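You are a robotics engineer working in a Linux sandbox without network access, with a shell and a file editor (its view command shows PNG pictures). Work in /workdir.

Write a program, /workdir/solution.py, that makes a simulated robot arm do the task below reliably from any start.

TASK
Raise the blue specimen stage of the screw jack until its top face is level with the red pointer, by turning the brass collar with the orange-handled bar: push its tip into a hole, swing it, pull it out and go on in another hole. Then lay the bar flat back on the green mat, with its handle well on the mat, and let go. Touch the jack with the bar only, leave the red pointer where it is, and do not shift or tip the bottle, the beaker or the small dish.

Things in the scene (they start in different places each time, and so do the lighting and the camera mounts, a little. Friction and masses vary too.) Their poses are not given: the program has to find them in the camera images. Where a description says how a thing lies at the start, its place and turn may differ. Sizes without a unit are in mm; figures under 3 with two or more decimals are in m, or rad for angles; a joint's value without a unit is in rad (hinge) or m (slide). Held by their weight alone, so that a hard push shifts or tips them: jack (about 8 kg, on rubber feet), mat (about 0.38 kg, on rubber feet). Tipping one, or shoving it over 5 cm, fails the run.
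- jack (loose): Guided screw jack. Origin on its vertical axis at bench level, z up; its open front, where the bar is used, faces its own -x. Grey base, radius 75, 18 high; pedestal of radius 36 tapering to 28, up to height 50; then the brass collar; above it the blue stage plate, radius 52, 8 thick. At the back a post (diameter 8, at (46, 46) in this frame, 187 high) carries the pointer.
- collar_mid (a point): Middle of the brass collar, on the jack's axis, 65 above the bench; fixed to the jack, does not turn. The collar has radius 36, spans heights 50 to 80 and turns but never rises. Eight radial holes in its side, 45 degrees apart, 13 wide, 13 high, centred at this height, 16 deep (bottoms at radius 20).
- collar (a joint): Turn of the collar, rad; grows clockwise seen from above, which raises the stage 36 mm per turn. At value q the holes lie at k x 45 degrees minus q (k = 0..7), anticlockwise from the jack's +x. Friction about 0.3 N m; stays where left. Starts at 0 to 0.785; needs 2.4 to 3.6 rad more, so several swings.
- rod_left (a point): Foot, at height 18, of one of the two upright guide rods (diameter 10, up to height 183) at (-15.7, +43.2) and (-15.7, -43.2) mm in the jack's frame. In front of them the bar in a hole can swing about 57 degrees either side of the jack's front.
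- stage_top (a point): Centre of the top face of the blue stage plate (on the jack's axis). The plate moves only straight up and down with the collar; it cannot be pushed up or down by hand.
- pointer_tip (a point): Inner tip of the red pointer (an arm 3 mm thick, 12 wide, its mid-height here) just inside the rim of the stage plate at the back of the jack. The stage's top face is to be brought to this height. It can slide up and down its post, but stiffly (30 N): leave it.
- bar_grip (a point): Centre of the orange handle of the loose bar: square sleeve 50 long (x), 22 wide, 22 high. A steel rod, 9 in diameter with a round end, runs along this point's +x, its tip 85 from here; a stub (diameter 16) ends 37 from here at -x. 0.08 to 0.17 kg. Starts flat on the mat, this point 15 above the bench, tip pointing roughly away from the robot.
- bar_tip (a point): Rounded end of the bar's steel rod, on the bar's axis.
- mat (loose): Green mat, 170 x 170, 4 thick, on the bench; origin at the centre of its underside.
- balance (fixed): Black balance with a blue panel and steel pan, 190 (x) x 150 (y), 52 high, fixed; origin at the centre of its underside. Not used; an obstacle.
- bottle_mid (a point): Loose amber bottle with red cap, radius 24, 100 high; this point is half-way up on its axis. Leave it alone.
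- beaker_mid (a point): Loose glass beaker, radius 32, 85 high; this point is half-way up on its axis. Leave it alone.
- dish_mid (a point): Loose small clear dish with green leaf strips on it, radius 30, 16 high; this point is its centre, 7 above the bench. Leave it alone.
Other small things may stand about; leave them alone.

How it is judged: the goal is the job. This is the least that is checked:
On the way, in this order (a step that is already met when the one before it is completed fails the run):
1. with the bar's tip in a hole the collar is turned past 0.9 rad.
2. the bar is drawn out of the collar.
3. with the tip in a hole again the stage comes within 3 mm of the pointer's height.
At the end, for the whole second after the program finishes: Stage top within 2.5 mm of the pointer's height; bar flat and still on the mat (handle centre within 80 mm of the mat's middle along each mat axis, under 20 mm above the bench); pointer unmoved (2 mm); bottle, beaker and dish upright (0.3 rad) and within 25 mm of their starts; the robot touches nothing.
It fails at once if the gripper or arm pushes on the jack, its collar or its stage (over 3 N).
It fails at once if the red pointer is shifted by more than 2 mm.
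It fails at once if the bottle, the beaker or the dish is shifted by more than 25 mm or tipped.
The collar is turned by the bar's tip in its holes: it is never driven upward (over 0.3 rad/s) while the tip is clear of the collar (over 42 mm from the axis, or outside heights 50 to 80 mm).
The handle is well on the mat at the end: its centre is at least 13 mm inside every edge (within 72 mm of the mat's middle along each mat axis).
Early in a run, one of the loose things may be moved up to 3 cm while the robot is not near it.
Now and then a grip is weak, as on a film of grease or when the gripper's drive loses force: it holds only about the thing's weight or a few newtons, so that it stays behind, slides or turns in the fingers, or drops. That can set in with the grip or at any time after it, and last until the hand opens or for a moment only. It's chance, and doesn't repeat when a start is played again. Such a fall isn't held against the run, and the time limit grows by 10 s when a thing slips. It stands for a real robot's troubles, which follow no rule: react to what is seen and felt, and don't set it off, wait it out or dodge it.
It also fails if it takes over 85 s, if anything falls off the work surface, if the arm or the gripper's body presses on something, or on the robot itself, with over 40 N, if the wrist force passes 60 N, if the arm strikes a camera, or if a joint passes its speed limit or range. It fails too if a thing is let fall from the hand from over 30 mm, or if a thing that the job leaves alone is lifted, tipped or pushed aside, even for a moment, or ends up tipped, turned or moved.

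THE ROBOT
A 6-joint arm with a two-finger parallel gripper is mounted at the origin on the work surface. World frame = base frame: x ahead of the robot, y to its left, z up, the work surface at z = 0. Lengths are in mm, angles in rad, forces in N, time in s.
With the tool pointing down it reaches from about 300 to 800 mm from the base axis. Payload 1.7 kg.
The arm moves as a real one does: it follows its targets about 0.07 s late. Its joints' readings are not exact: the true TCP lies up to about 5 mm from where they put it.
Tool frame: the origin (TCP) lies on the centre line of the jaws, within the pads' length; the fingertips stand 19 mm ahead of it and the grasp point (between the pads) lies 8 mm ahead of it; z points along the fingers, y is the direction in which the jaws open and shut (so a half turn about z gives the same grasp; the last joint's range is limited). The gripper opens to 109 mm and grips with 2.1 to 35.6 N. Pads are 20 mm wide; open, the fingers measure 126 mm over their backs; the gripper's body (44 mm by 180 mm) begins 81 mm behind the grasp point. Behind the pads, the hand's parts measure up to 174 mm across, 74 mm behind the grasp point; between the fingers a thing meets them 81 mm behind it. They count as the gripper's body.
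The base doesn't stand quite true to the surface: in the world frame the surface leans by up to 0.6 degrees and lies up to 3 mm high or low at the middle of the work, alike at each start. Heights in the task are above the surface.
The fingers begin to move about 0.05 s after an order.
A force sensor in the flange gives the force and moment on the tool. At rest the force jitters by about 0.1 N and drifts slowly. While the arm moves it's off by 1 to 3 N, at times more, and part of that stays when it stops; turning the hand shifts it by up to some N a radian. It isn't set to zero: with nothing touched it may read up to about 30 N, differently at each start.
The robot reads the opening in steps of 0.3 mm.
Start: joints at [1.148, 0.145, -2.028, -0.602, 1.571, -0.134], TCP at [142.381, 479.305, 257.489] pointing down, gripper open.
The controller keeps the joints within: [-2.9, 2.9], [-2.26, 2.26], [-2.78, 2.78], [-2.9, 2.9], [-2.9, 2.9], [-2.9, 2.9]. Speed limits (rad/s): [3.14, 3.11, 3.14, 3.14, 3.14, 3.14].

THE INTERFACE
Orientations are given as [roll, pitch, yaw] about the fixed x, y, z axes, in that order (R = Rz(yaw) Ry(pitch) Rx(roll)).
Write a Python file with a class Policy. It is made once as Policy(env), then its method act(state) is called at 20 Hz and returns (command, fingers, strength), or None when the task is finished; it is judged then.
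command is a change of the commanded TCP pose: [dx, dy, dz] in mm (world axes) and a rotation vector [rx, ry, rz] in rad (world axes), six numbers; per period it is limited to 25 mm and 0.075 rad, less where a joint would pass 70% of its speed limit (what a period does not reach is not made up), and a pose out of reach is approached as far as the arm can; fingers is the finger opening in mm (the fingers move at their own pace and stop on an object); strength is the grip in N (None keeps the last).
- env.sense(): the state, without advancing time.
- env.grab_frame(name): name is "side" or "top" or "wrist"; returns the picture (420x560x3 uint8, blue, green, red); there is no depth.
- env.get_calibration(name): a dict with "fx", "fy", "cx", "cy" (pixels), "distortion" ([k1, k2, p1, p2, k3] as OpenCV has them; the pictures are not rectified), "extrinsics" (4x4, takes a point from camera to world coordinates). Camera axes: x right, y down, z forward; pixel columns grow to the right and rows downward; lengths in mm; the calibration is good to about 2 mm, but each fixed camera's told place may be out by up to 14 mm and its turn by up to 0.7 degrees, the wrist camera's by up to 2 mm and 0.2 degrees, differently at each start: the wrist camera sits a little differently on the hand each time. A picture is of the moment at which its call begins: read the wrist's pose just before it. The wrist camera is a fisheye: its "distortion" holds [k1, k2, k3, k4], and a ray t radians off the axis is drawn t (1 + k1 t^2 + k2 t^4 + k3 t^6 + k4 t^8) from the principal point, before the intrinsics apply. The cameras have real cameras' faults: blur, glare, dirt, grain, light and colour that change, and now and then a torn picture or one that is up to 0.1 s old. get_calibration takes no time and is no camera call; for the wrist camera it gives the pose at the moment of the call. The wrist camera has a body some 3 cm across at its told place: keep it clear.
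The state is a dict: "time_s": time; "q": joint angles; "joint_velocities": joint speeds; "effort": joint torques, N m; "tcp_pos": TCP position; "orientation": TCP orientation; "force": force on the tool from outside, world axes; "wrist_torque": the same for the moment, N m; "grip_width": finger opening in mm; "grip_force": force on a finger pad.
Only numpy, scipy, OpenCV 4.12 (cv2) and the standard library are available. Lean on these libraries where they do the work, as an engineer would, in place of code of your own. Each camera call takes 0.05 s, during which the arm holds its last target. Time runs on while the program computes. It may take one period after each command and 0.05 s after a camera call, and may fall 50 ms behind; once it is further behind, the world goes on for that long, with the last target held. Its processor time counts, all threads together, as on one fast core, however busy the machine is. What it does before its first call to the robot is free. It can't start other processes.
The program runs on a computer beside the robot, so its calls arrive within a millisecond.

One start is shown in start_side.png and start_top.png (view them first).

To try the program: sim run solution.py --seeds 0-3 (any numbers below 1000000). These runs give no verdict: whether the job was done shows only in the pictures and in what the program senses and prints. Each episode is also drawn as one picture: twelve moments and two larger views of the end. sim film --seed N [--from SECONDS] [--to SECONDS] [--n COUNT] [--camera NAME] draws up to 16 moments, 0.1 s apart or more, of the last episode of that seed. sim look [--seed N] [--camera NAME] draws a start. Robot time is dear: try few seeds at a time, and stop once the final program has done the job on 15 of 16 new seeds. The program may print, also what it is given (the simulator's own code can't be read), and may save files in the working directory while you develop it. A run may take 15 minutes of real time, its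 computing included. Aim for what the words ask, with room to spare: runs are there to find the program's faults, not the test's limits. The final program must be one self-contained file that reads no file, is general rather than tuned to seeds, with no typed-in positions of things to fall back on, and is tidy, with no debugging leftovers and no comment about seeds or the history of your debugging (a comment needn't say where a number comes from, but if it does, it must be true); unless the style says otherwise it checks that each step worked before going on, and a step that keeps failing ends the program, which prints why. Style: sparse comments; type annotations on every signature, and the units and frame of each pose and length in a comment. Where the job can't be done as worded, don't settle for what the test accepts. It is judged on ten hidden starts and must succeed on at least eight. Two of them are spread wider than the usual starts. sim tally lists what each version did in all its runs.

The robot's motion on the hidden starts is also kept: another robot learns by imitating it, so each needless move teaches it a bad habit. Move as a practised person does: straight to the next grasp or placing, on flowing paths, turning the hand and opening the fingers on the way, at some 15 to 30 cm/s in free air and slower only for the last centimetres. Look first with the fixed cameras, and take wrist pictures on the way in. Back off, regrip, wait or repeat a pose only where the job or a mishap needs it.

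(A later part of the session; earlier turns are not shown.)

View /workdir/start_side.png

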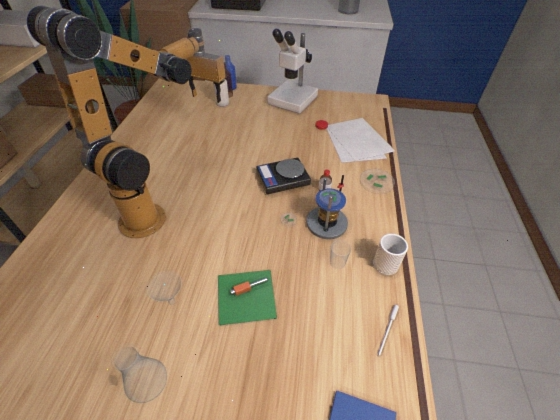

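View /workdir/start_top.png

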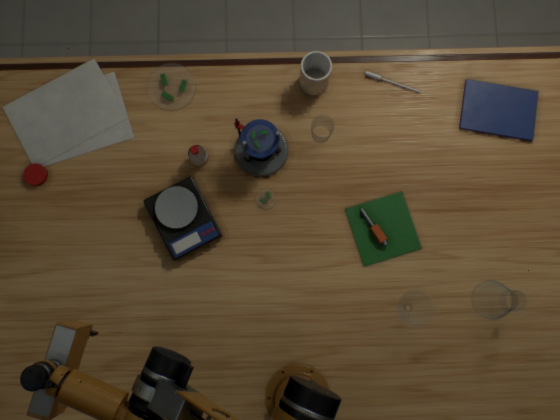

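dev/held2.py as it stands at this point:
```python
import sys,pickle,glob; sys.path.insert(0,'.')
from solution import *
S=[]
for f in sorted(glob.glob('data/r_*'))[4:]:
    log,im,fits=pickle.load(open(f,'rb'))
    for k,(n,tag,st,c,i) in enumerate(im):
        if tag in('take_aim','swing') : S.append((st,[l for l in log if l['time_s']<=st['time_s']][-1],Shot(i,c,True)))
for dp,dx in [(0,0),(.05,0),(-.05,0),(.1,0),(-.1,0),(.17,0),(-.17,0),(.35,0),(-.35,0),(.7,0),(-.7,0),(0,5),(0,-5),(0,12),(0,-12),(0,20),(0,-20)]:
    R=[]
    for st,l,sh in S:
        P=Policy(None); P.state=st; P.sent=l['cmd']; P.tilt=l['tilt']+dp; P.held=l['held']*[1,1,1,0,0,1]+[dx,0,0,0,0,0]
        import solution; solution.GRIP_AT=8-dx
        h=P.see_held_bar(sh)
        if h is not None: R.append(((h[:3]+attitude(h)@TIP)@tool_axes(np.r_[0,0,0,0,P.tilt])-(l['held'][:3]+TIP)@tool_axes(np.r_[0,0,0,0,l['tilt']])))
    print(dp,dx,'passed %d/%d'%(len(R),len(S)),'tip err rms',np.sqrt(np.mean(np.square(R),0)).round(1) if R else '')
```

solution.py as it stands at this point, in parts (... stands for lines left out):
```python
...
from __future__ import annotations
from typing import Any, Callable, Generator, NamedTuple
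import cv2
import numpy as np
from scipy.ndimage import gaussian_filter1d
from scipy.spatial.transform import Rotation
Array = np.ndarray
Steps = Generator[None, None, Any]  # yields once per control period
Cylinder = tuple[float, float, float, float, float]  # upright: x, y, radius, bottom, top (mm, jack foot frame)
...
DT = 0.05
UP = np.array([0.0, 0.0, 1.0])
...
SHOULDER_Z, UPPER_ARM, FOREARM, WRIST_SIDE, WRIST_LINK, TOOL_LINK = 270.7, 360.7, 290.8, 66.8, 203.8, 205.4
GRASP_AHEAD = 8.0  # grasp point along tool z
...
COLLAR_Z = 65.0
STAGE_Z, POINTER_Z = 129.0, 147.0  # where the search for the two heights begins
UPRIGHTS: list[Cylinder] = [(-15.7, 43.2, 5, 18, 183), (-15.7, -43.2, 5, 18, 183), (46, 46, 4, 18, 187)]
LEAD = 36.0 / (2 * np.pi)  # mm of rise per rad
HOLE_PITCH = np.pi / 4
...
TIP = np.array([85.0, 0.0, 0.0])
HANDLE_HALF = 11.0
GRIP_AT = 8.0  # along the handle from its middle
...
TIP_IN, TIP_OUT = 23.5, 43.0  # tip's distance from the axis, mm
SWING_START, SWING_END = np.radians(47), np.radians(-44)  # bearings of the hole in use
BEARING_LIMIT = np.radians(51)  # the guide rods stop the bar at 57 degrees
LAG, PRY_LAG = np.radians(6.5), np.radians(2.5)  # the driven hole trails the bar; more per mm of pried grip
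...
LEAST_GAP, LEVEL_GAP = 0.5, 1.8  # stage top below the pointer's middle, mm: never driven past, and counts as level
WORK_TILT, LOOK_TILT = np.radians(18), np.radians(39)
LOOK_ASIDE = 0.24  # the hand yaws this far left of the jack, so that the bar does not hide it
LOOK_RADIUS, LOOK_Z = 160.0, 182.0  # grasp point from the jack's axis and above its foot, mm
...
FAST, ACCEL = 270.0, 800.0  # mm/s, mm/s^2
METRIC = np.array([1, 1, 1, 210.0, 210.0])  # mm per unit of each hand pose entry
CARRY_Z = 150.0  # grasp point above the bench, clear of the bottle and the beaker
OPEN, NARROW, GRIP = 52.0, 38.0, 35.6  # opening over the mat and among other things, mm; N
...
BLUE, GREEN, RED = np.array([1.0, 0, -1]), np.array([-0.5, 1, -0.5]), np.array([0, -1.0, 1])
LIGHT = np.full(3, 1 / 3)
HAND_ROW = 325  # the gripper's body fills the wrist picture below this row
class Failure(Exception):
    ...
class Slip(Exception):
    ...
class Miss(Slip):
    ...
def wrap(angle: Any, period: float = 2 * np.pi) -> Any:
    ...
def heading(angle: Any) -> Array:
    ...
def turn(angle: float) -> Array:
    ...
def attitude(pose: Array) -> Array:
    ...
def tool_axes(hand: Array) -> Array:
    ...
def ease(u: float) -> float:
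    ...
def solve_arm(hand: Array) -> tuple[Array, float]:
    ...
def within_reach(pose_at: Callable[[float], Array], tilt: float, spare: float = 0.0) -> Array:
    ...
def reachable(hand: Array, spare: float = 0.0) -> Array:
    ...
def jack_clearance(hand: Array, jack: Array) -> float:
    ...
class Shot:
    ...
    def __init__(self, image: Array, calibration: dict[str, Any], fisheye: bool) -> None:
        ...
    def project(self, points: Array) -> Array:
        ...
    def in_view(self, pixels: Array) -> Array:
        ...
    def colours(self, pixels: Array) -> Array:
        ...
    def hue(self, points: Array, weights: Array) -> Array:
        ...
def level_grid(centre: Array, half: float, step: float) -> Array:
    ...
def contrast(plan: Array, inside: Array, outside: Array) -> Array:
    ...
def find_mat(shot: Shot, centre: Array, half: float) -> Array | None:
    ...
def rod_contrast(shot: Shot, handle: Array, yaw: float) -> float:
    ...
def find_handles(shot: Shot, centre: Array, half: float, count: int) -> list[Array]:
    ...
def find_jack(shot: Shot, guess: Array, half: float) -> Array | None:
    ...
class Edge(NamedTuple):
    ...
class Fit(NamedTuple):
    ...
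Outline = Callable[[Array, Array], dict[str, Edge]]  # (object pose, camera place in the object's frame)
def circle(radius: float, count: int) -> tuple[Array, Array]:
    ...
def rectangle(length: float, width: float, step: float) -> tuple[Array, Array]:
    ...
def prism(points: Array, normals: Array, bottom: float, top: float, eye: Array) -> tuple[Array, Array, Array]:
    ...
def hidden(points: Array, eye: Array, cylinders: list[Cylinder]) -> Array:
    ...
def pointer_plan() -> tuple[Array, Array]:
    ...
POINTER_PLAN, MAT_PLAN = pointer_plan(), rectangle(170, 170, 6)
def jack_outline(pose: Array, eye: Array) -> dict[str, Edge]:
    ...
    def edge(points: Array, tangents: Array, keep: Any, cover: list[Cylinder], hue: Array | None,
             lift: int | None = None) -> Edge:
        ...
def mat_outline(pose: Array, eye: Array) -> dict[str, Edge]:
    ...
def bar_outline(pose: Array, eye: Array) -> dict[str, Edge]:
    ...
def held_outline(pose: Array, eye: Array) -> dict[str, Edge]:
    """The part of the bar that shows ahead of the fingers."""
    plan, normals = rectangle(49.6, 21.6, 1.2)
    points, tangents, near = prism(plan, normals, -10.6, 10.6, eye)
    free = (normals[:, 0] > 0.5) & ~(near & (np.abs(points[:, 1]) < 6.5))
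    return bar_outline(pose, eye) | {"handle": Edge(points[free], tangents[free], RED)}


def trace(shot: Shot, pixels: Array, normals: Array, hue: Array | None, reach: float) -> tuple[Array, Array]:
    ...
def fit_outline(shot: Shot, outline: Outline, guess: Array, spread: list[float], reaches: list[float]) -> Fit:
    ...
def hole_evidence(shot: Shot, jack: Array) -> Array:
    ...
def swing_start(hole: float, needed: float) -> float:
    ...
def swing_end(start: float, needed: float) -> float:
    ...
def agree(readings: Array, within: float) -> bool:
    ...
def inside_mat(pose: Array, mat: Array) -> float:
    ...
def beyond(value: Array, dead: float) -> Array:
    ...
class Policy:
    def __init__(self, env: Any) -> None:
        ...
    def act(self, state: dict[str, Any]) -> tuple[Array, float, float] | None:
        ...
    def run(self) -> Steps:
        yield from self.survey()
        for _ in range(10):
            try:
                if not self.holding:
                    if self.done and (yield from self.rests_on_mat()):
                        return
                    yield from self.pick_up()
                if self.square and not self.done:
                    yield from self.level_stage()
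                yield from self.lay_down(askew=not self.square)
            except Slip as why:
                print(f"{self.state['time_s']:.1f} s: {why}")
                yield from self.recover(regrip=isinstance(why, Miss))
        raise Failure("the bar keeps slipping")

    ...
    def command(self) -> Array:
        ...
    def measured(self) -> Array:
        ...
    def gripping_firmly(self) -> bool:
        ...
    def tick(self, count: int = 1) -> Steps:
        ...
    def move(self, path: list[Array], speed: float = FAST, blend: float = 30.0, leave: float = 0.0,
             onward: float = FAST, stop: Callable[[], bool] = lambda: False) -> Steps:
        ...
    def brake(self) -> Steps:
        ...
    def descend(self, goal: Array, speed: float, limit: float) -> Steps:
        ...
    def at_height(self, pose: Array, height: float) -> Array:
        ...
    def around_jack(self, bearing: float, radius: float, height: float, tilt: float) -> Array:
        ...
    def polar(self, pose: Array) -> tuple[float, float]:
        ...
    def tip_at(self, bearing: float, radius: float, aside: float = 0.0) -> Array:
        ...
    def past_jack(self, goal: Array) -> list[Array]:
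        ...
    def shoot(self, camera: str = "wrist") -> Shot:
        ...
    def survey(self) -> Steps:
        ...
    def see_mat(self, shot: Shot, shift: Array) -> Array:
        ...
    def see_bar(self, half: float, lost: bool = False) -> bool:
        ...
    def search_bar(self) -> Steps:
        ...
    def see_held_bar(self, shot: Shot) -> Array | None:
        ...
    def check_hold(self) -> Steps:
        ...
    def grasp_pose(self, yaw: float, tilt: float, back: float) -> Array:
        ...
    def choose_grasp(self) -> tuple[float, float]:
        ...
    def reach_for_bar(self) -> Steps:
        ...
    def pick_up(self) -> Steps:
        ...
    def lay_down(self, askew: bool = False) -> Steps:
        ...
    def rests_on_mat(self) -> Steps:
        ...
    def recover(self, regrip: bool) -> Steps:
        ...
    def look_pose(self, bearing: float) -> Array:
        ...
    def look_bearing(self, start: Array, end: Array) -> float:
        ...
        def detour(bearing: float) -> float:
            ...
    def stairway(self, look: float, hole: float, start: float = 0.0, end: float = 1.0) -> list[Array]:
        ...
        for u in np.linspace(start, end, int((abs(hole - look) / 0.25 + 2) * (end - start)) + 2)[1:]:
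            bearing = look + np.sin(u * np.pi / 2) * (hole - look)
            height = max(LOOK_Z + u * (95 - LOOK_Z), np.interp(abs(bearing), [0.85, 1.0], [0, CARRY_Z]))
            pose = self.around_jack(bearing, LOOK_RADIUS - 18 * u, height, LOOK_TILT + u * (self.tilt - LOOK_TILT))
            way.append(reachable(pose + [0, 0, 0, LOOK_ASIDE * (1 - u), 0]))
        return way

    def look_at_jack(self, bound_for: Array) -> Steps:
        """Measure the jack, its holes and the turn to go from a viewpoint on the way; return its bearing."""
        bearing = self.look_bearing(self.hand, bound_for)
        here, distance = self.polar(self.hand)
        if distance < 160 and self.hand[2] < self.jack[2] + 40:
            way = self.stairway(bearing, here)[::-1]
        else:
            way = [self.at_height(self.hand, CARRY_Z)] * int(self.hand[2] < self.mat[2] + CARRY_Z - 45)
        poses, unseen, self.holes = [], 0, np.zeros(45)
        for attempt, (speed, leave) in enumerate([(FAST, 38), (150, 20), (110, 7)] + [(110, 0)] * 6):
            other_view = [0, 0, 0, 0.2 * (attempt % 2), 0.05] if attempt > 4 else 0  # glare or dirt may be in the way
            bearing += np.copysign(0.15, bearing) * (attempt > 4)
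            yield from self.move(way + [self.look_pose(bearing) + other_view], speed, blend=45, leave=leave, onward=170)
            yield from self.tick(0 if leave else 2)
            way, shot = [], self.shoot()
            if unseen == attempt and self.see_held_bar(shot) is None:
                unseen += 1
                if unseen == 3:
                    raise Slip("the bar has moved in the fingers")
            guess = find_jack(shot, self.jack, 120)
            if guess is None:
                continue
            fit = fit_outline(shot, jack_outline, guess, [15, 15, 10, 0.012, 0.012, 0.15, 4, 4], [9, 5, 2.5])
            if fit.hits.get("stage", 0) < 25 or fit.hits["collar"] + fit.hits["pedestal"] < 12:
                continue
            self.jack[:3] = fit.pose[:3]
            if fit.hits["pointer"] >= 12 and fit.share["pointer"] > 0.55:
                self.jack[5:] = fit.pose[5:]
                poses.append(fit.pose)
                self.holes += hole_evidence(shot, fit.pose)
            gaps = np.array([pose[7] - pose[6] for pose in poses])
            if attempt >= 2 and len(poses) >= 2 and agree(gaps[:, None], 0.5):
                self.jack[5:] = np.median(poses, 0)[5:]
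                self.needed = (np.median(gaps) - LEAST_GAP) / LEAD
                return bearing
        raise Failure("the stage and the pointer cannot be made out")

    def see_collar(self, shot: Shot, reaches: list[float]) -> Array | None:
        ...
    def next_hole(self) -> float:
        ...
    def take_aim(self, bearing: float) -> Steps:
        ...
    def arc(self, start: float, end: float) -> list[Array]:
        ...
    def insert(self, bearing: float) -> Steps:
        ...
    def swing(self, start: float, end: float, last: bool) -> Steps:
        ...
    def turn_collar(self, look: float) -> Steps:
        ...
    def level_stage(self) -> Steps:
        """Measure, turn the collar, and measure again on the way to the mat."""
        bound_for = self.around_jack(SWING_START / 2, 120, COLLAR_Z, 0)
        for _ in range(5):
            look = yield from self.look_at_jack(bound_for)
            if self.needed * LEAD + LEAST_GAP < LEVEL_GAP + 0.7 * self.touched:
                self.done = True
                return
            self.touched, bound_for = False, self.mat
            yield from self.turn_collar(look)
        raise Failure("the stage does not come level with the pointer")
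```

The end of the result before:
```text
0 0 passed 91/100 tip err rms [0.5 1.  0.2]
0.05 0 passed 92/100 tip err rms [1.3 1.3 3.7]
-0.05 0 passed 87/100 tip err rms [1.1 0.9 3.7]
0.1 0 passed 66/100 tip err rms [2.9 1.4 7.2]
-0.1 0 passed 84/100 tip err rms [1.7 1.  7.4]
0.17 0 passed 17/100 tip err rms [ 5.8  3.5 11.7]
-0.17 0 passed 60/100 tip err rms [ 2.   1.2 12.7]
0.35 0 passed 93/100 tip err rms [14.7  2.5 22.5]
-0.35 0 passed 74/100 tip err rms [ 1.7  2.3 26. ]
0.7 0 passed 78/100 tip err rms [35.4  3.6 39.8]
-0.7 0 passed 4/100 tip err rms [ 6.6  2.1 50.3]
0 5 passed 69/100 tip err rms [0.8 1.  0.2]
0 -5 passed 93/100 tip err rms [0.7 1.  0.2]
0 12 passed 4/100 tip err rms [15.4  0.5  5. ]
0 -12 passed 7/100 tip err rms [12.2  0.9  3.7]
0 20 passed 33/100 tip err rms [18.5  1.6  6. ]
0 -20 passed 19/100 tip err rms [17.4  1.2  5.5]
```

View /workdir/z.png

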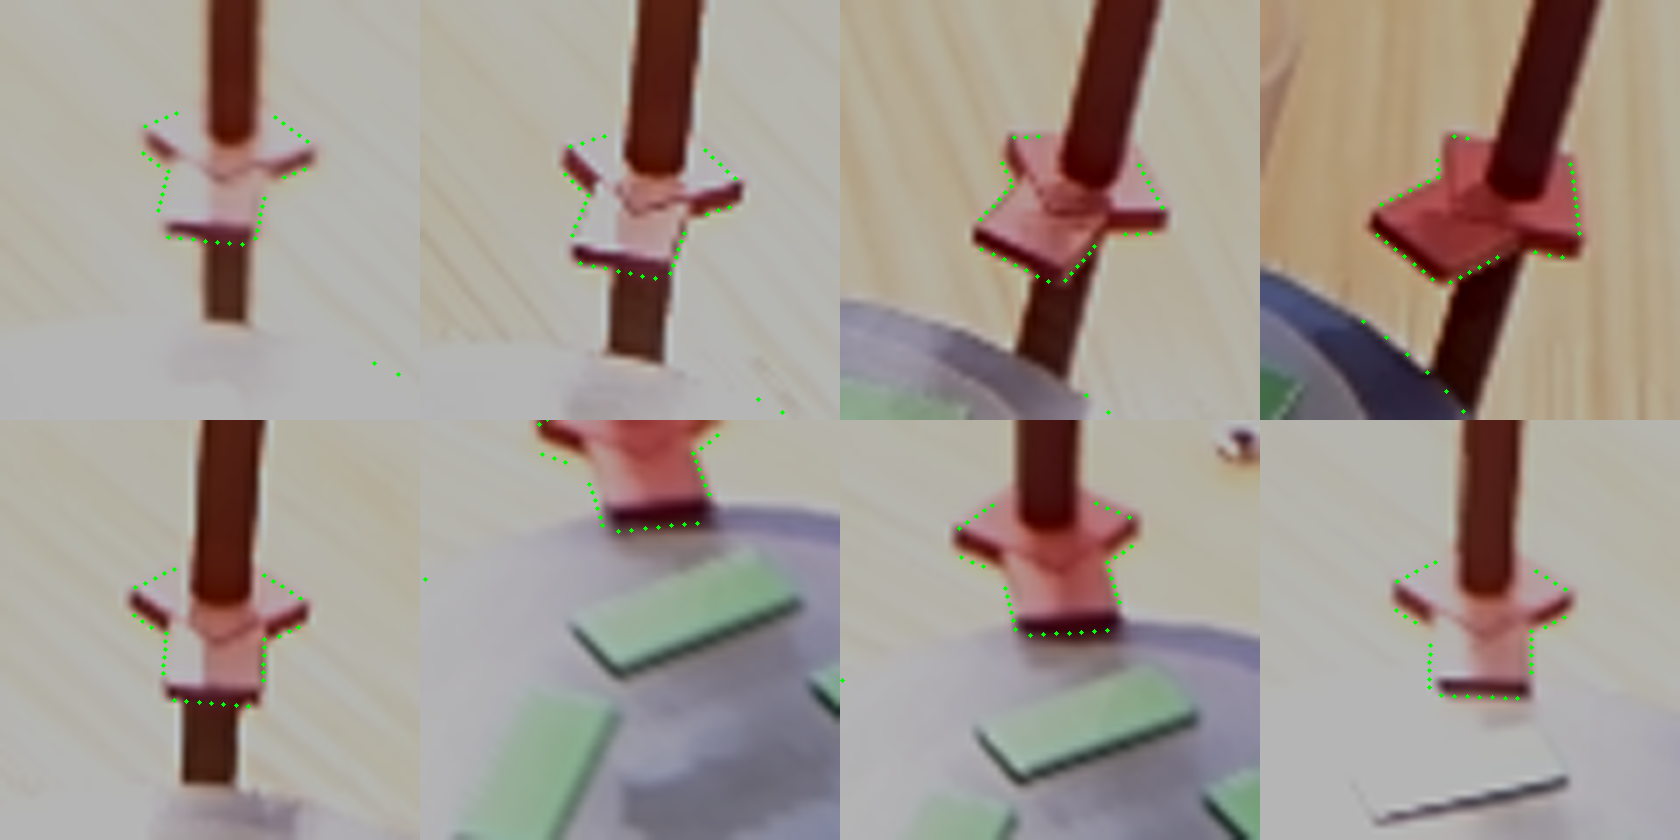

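```bash
cd /workdir && python3 - <<'E'
s=open('solution.py').read()
def rep(a,b):
    global s
    assert s.count(a)==1,a
    s=s.replace(a,b)
rep("""    free = (normals[:, 0] > 0.5) & ~(near & (np.abs(points[:, 1]) < 6.5))
    return bar_outline(pose, eye) | {"handle": Edge(points[free], tangents[free], RED)}
""","""    points[near & (np.abs(points[:, 1]) < 6.5), 2] = 4.5  # where the rod leaves the handle's front face
    front = normals[:, 0] > 0.5
    return bar_outline(pose, eye) | {"handle": Edge(points[front], tangents[front], RED)}
""")
rep('fit.hits.get("stage", 0) < 25','fit.hits.get("stage", 0) < 20')
rep('fit.share["pointer"] > 0.55:','fit.share["pointer"] > 0.38:  # glare may wash out its top')
open('solution.py','w').write(s)
E
python3 dev/held2.py
python3 - <<'E'
import sys,pickle,glob; sys.path.insert(0,'.')
from solution import *
import solution
np.set_printoptions(precision=2,suppress=True,linewidth=220)
F=solution.fit_outline; last=[]
def g(*a): last[:]=[F(*a)]; return last[0]
solution.fit_outline=g
for f in sorted(glob.glob('data/r_*'))[4:]:
    log,im,fits=pickle.load(open(f,'rb')); o=[]
    for k,(n,tag,st,c,i) in enumerate(im):
        if tag in('take_aim','swing','look_at_jack'):
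            l=[l for l in log if l['time_s']<=st['time_s']][-1]
            P=Policy(None); P.state=st; P.sent=l['cmd']; P.tilt=l['tilt']; P.held=l['held']*[1,1,1,0,0,1]
            h=P.see_held_bar(Shot(i,c,True)); H=last[0].hits
            o.append(('' if h is not None else '!'+tag[0])+'%d/%d'%(H['handle'],H['rod']+H['tip']))
    print(f[-14:-4],' '.join(o))
E
```

```text
0 0 passed 99/100 tip err rms [0.6 1.  0.2]
0.05 0 passed 100/100 tip err rms [1.4 1.3 3.6]
-0.05 0 passed 99/100 tip err rms [1.4 1.  3.6]
0.1 0 passed 58/100 tip err rms [3.  1.4 7.1]
-0.1 0 passed 89/100 tip err rms [2.3 0.9 7.3]
0.17 0 passed 16/100 tip err rms [ 6.   3.6 11.7]
-0.17 0 passed 21/100 tip err rms [ 3.5  1.4 12.6]
0.35 0 passed 93/100 tip err rms [14.7  2.5 22.5]
-0.35 0 passed 11/100 tip err rms [ 6.1  2.2 26.4]
0.7 0 passed 78/100 tip err rms [35.4  3.6 39.8]
-0.7 0 passed 80/100 tip err rms [ 4.7  1.8 53.4]
0 5 passed 99/100 tip err rms [0.7 1.1 0.2]
0 -5 passed 98/100 tip err rms [0.6 1.  0.2]
0 12 passed 4/100 tip err rms [15.4  0.5  5. ]
0 -12 passed 8/100 tip err rms [13.6  1.2  4.3]
0 20 passed 34/100 tip err rms [18.4  1.6  6. ]
0 -20 passed 5/100 tip err rms [16.1  0.5  5.2]
217552_487 16/33 15/41 14/34 !t13/9 19/32 19/26 15/31 14/32 16/37
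217603_511 14/39 17/43 16/40 18/36 17/25 18/16 19/25 17/24 19/36 19/36 16/42
217691_668 19/28 19/20 19/26 17/27 19/24 16/19 19/27 18/27 19/29
217841_651 19/32 19/37 18/31 18/36 19/37 19/22 19/23 19/25 19/32 19/27 19/25 19/27 18/23 19/24 18/26 19/26 18/42 16/25 18/21 18/26
218045_649 19/21 19/25 18/26 19/24 19/23 18/23 19/23 18/24
218046_661 19/28 19/31 18/23 17/25 19/35 17/36 17/28 18/42 18/26 19/26 19/36
218093_510 14/38 17/43 16/40 18/37 18/25 17/27 19/22 18/38 13/32 16/35
218162_629 18/25 18/26 17/24 19/32 19/29 19/23 18/21 18/27 19/36 19/24 19/28 17/23
218221_639 19/41 18/40 18/40 18/35 18/40 18/24 18/32 19/33 17/31 13/31
218270_617 17/25 !l17/7 18/32 19/36
218823_664 19/19 19/25 18/30 15/37 13/31 18/22 18/31 8/23 19/27 17/27 19/24 13/32 19/30 18/29 18/30 15/37
218915_667 19/31 19/32 17/36 17/23 17/37 17/33 18/39 19/26 19/29 17/30 19/24 19/40 19/40 18/41
219254_646 14/19 18/23 19/21 19/38 19/25 17/31 19/32 19/40 18/29 13/22 19/27 18/26
219255_659 19/36 19/36 18/35 19/24 18/31 19/25 19/40 18/27 19/29 19/24 19/25 19/25
219256_635 17/23 19/25 19/22 19/36 19/35 19/31 19/30 19/33 18/34 19/22 19/23 19/21
219257_641 19/40 18/24 18/33 18/40 19/26 14/33 19/28 18/38 18/34 19/36 17/23 19/24
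219293_653 19/23 17/24 19/36 19/41 19/28 17/31 19/34 19/41 19/37 17/23 19/30 19/33
219293_664 17/33 19/27 19/30 19/33 19/25 19/33 19/25 19/32 19/34 19/29
220085_582 19/40 19/41 19/35 19/32 19/42 19/41 19/35 19/36 10/15 16/15 19/37 17/26 19/35 17/26 17/23 19/25
220217_594 15/43 17/36 17/34 17/39 19/43 19/43 18/36 18/33 19/35 17/35 19/38 17/26 18/29 19/23
220538_542 18/22 18/25 18/18 18/34 18/35 14/39 11/35 16/33 14/42 15/42 13/42 17/23 17/25 19/34 18/35 19/33 16/43 17/35 14/42 14/34 17/39 17/33 19/39 17/37 15/34 16/35 15/36 17/32 19/31 19/36 18/31 17/29 19/30 19/37 19/35
```

```bash
cd /workdir && python3 - <<'E'
s=open('solution.py').read()
a="""                    if self.done and (yield from self.rests_on_mat()):
                        return
"""
b="""                    if self.done and (yield from self.rests_on_mat()):
                        print(f"Done: stage top {self.needed * LEAD + LEAST_GAP:.1f} mm below the pointer's middle")
                        return
"""
assert s.count(a)==1
open('solution.py','w').write(s.replace(a,b))
E
awk 'length>120{print FNR": "length}' solution.py; sim run solution.py --seeds 304 | cut -c1-200; sim film --seed 305 --from 5.5 --to 10 --n 12 --camera wrist
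```

View /workdir/pics/part_3_300.png

```text
seed 304: ran (29.95 s)
  peaks (forces smoothed over 0.04 s; joint_speed as a share of its limit): {'wrist_N': 12.91, 'joint_speed': 0.61}
  printed:
    Done: stage top 1.5 mm below the pointer's middle
seed 304 drawn, picture: /workdir/pics/film_44_304.png
1 run
picture: /workdir/pics/part_6_305.png
```

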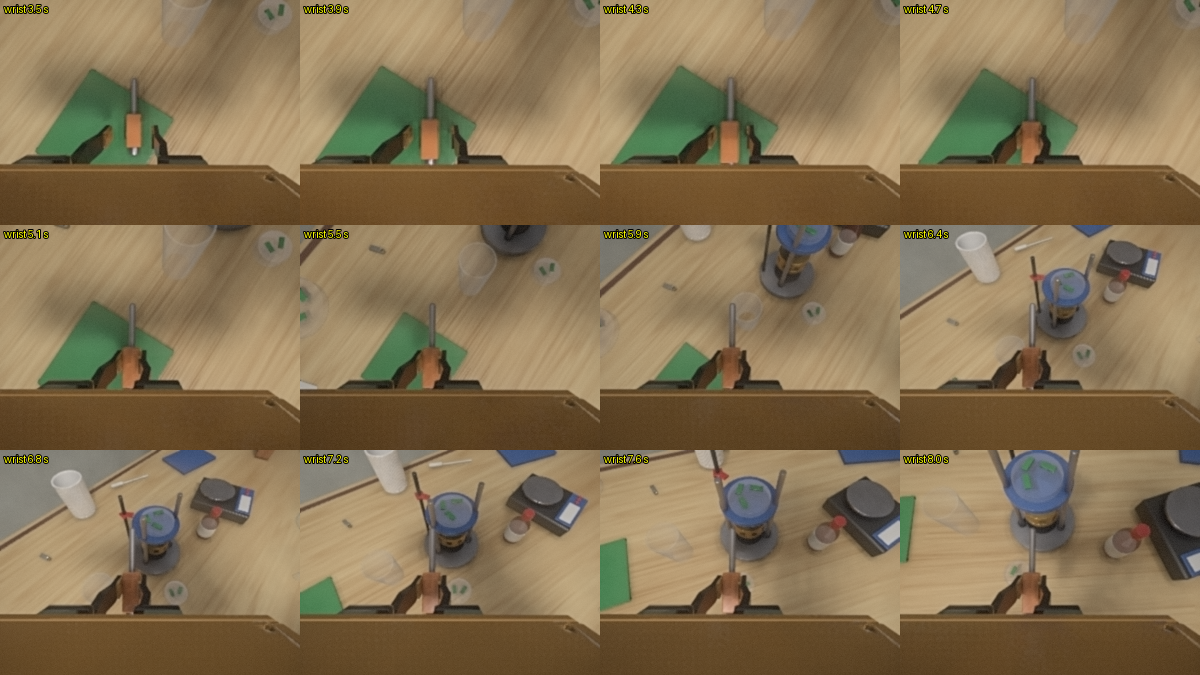

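```bash
cd /workdir && sim run solution.py --seeds 400-407 2>&1 | grep -v "drawn\|printed:" | sed 's/peaks (.*limit)//' | cut -c1-200
```

```text
seed 400: ran (26.97 s, 0.17 s of it while the program computed)
  : {'wrist_N': 14.12, 'joint_speed': 0.6}
    Done: stage top 0.8 mm below the pointer's middle
seed 401: ran (25.97 s, 0.17 s of it while the program computed)
  : {'wrist_N': 13.19, 'joint_speed': 0.46}
    Done: stage top 1.1 mm below the pointer's middle
seed 402: ran (21.35 s)
  : {'wrist_N': 14.06, 'joint_speed': 0.47}
    Done: stage top 1.4 mm below the pointer's middle
seed 403: ran (22.77 s, 0.17 s of it while the program computed)
  : {'wrist_N': 15.05, 'joint_speed': 0.49}
    Done: stage top 0.5 mm below the pointer's middle
seed 404: ran (29.05 s)
  : {'wrist_N': 13.54, 'joint_speed': 0.47}
    Done: stage top 1.3 mm below the pointer's middle
seed 405: ran (26.82 s, 0.07 s of it while the program computed)
  : {'wrist_N': 13.95, 'joint_speed': 0.46}
    Done: stage top 1.4 mm below the pointer's middle
seed 406: ran (28.12 s, 0.07 s of it while the program computed)
  : {'wrist_N': 13.81, 'joint_speed': 0.61}
    Done: stage top 0.3 mm below the pointer's middle
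seed 407: ran (26.25 s, 0.1 s of it while the program computed)
  : {'wrist_N': 14.56, 'joint_speed': 0.48}
    Done: stage top 0.8 mm below the pointer's middle
8 run
```

```bash
cd /workdir && sim run solution.py --seeds 408-415 2>&1 | grep -v "drawn\|printed:" | sed 's/peaks (.*limit)//' | cut -c1-200; sim tally | tail -3; python3 - <<'E'
import cv2,glob,numpy as np
T=[]
for s in range(400,416):
    i=cv2.imread(glob.glob(f'pics/film_*_{s}.png')[0])[675:]
    i=cv2.resize(i,None,fx=.5,fy=.5,interpolation=cv2.INTER_AREA); cv2.putText(i,str(s),(5,215),0,.7,(255,255,255),2); T.append(i)
T+= [T[0]*0]*2
cv2.imwrite('z.png',np.vstack([np.hstack(T[k:k+3]) for k in range(0,18,3)]))
E
```

View /workdir/z.png

```text
seed 408: ran (27.82 s, 0.07 s of it while the program computed)
  : {'wrist_N': 13.46, 'joint_speed': 0.61}
    Done: stage top 0.3 mm below the pointer's middle
seed 409: ran (25.81 s, 0.11 s of it while the program computed)
  : {'wrist_N': 13.51, 'joint_speed': 0.52}
    Done: stage top 1.4 mm below the pointer's middle
seed 410: ran (24.9 s)
  : {'wrist_N': 13.54, 'joint_speed': 0.48}
    Done: stage top 1.2 mm below the pointer's middle
seed 411: ran (25.31 s, 0.06 s of it while the program computed)
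  : {'wrist_N': 13.9, 'joint_speed': 0.48}
    Done: stage top 1.0 mm below the pointer's middle
seed 412: ran (30.8 s)
  : {'wrist_N': 17.77, 'joint_speed': 0.46}
    Done: stage top 1.2 mm below the pointer's middle
seed 413: ran (25.87 s, 0.07 s of it while the program computed)
  : {'wrist_N': 13.53, 'joint_speed': 0.58}
    Done: stage top 1.3 mm below the pointer's middle
seed 414: ran (26.75 s, 0.05 s of it while the program computed)
  : {'wrist_N': 14.24, 'joint_speed': 0.59}
    Done: stage top 0.8 mm below the pointer's middle
seed 415: ran (24.92 s, 0.07 s of it while the program computed)
  : {'wrist_N': 14.37, 'joint_speed': 0.49}
    Done: stage top 1.5 mm below the pointer's middle
8 run
version 20, solution.py: 10 runs, on seeds 300-309; peak wrist force 15 N, highest fall 0 mm, largest shift of a thing to be left alone 0 mm
version 21, dev/run.py: 1 runs, on seeds 304; peak wrist force 14 N, highest fall 0 mm, largest shift of a thing to be left alone 0 mm
version 22, solution.py as it stands: 17 runs, on seeds 304,400-415; peak wrist force 18 N, highest fall 0 mm, largest shift of a thing to be left alone 0 mm
```

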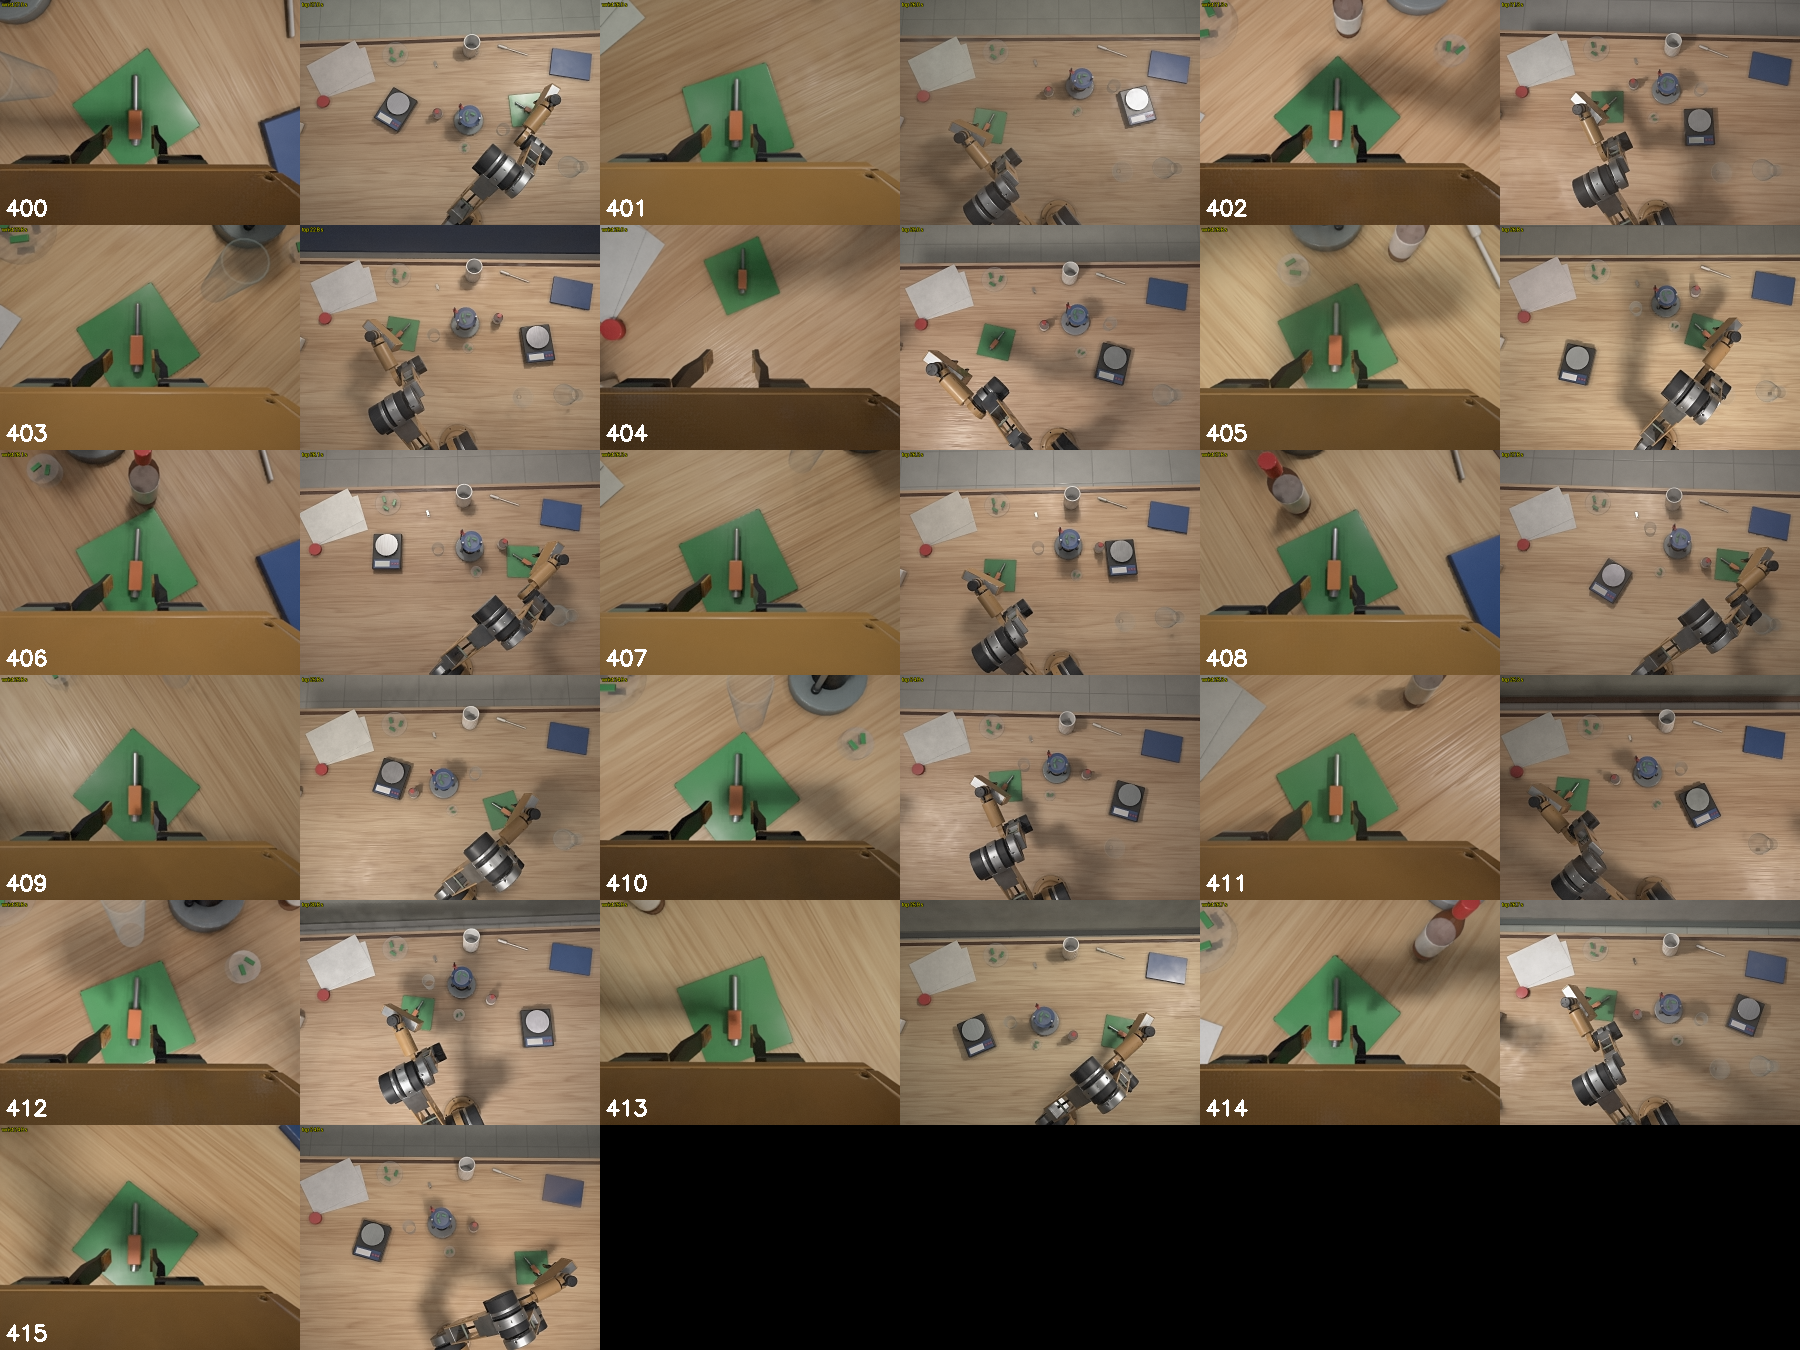

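```bash
cd /workdir && a=$(sim film --seed 404 --from 23 --to 29 --n 8 --camera wrist | cut -d' ' -f2); b=$(sim film --seed 412 --from 8 --to 26 --n 16 --camera wrist | cut -d' ' -f2); python3 -c "
import cv2,numpy as np
cv2.imwrite('z.png',np.vstack([cv2.imread('$a'),cv2.imread('$b')]))"
```

View /workdir/z.png

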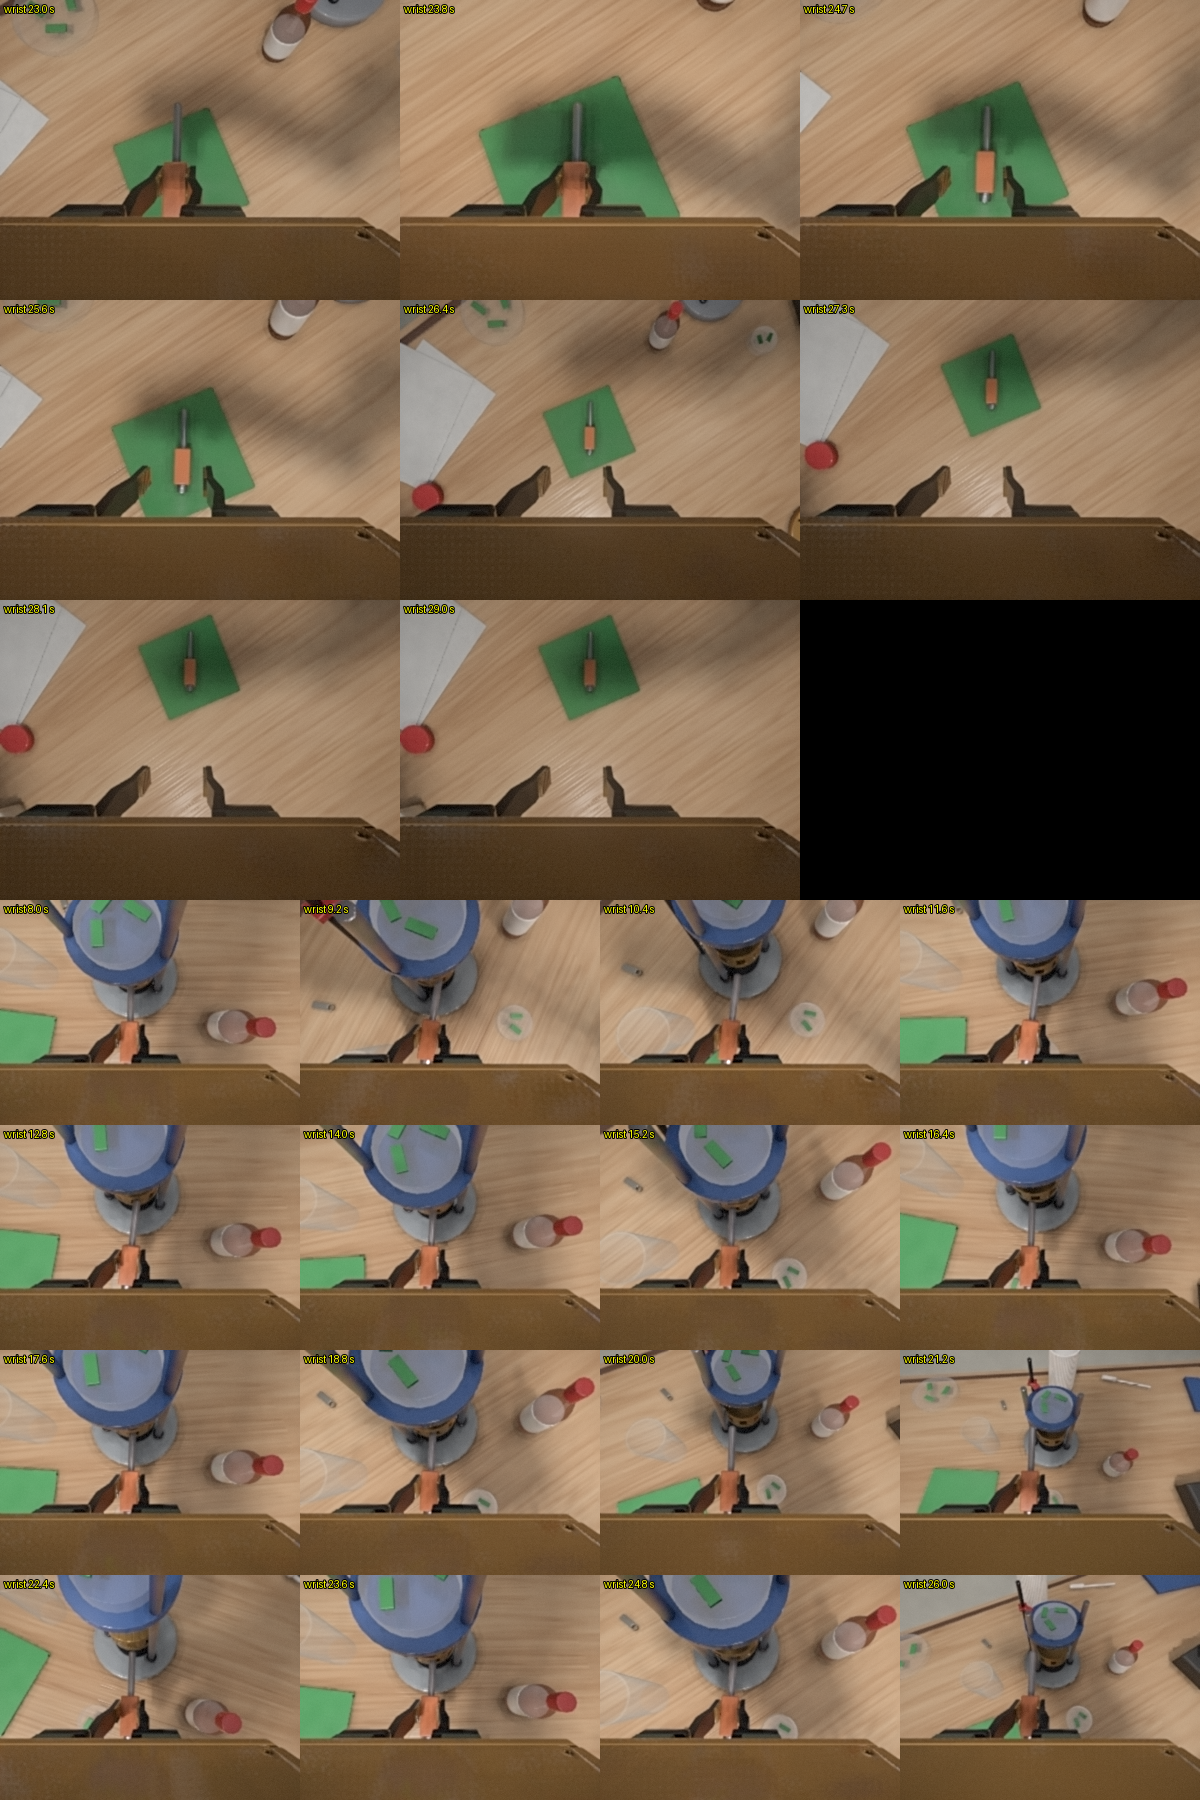

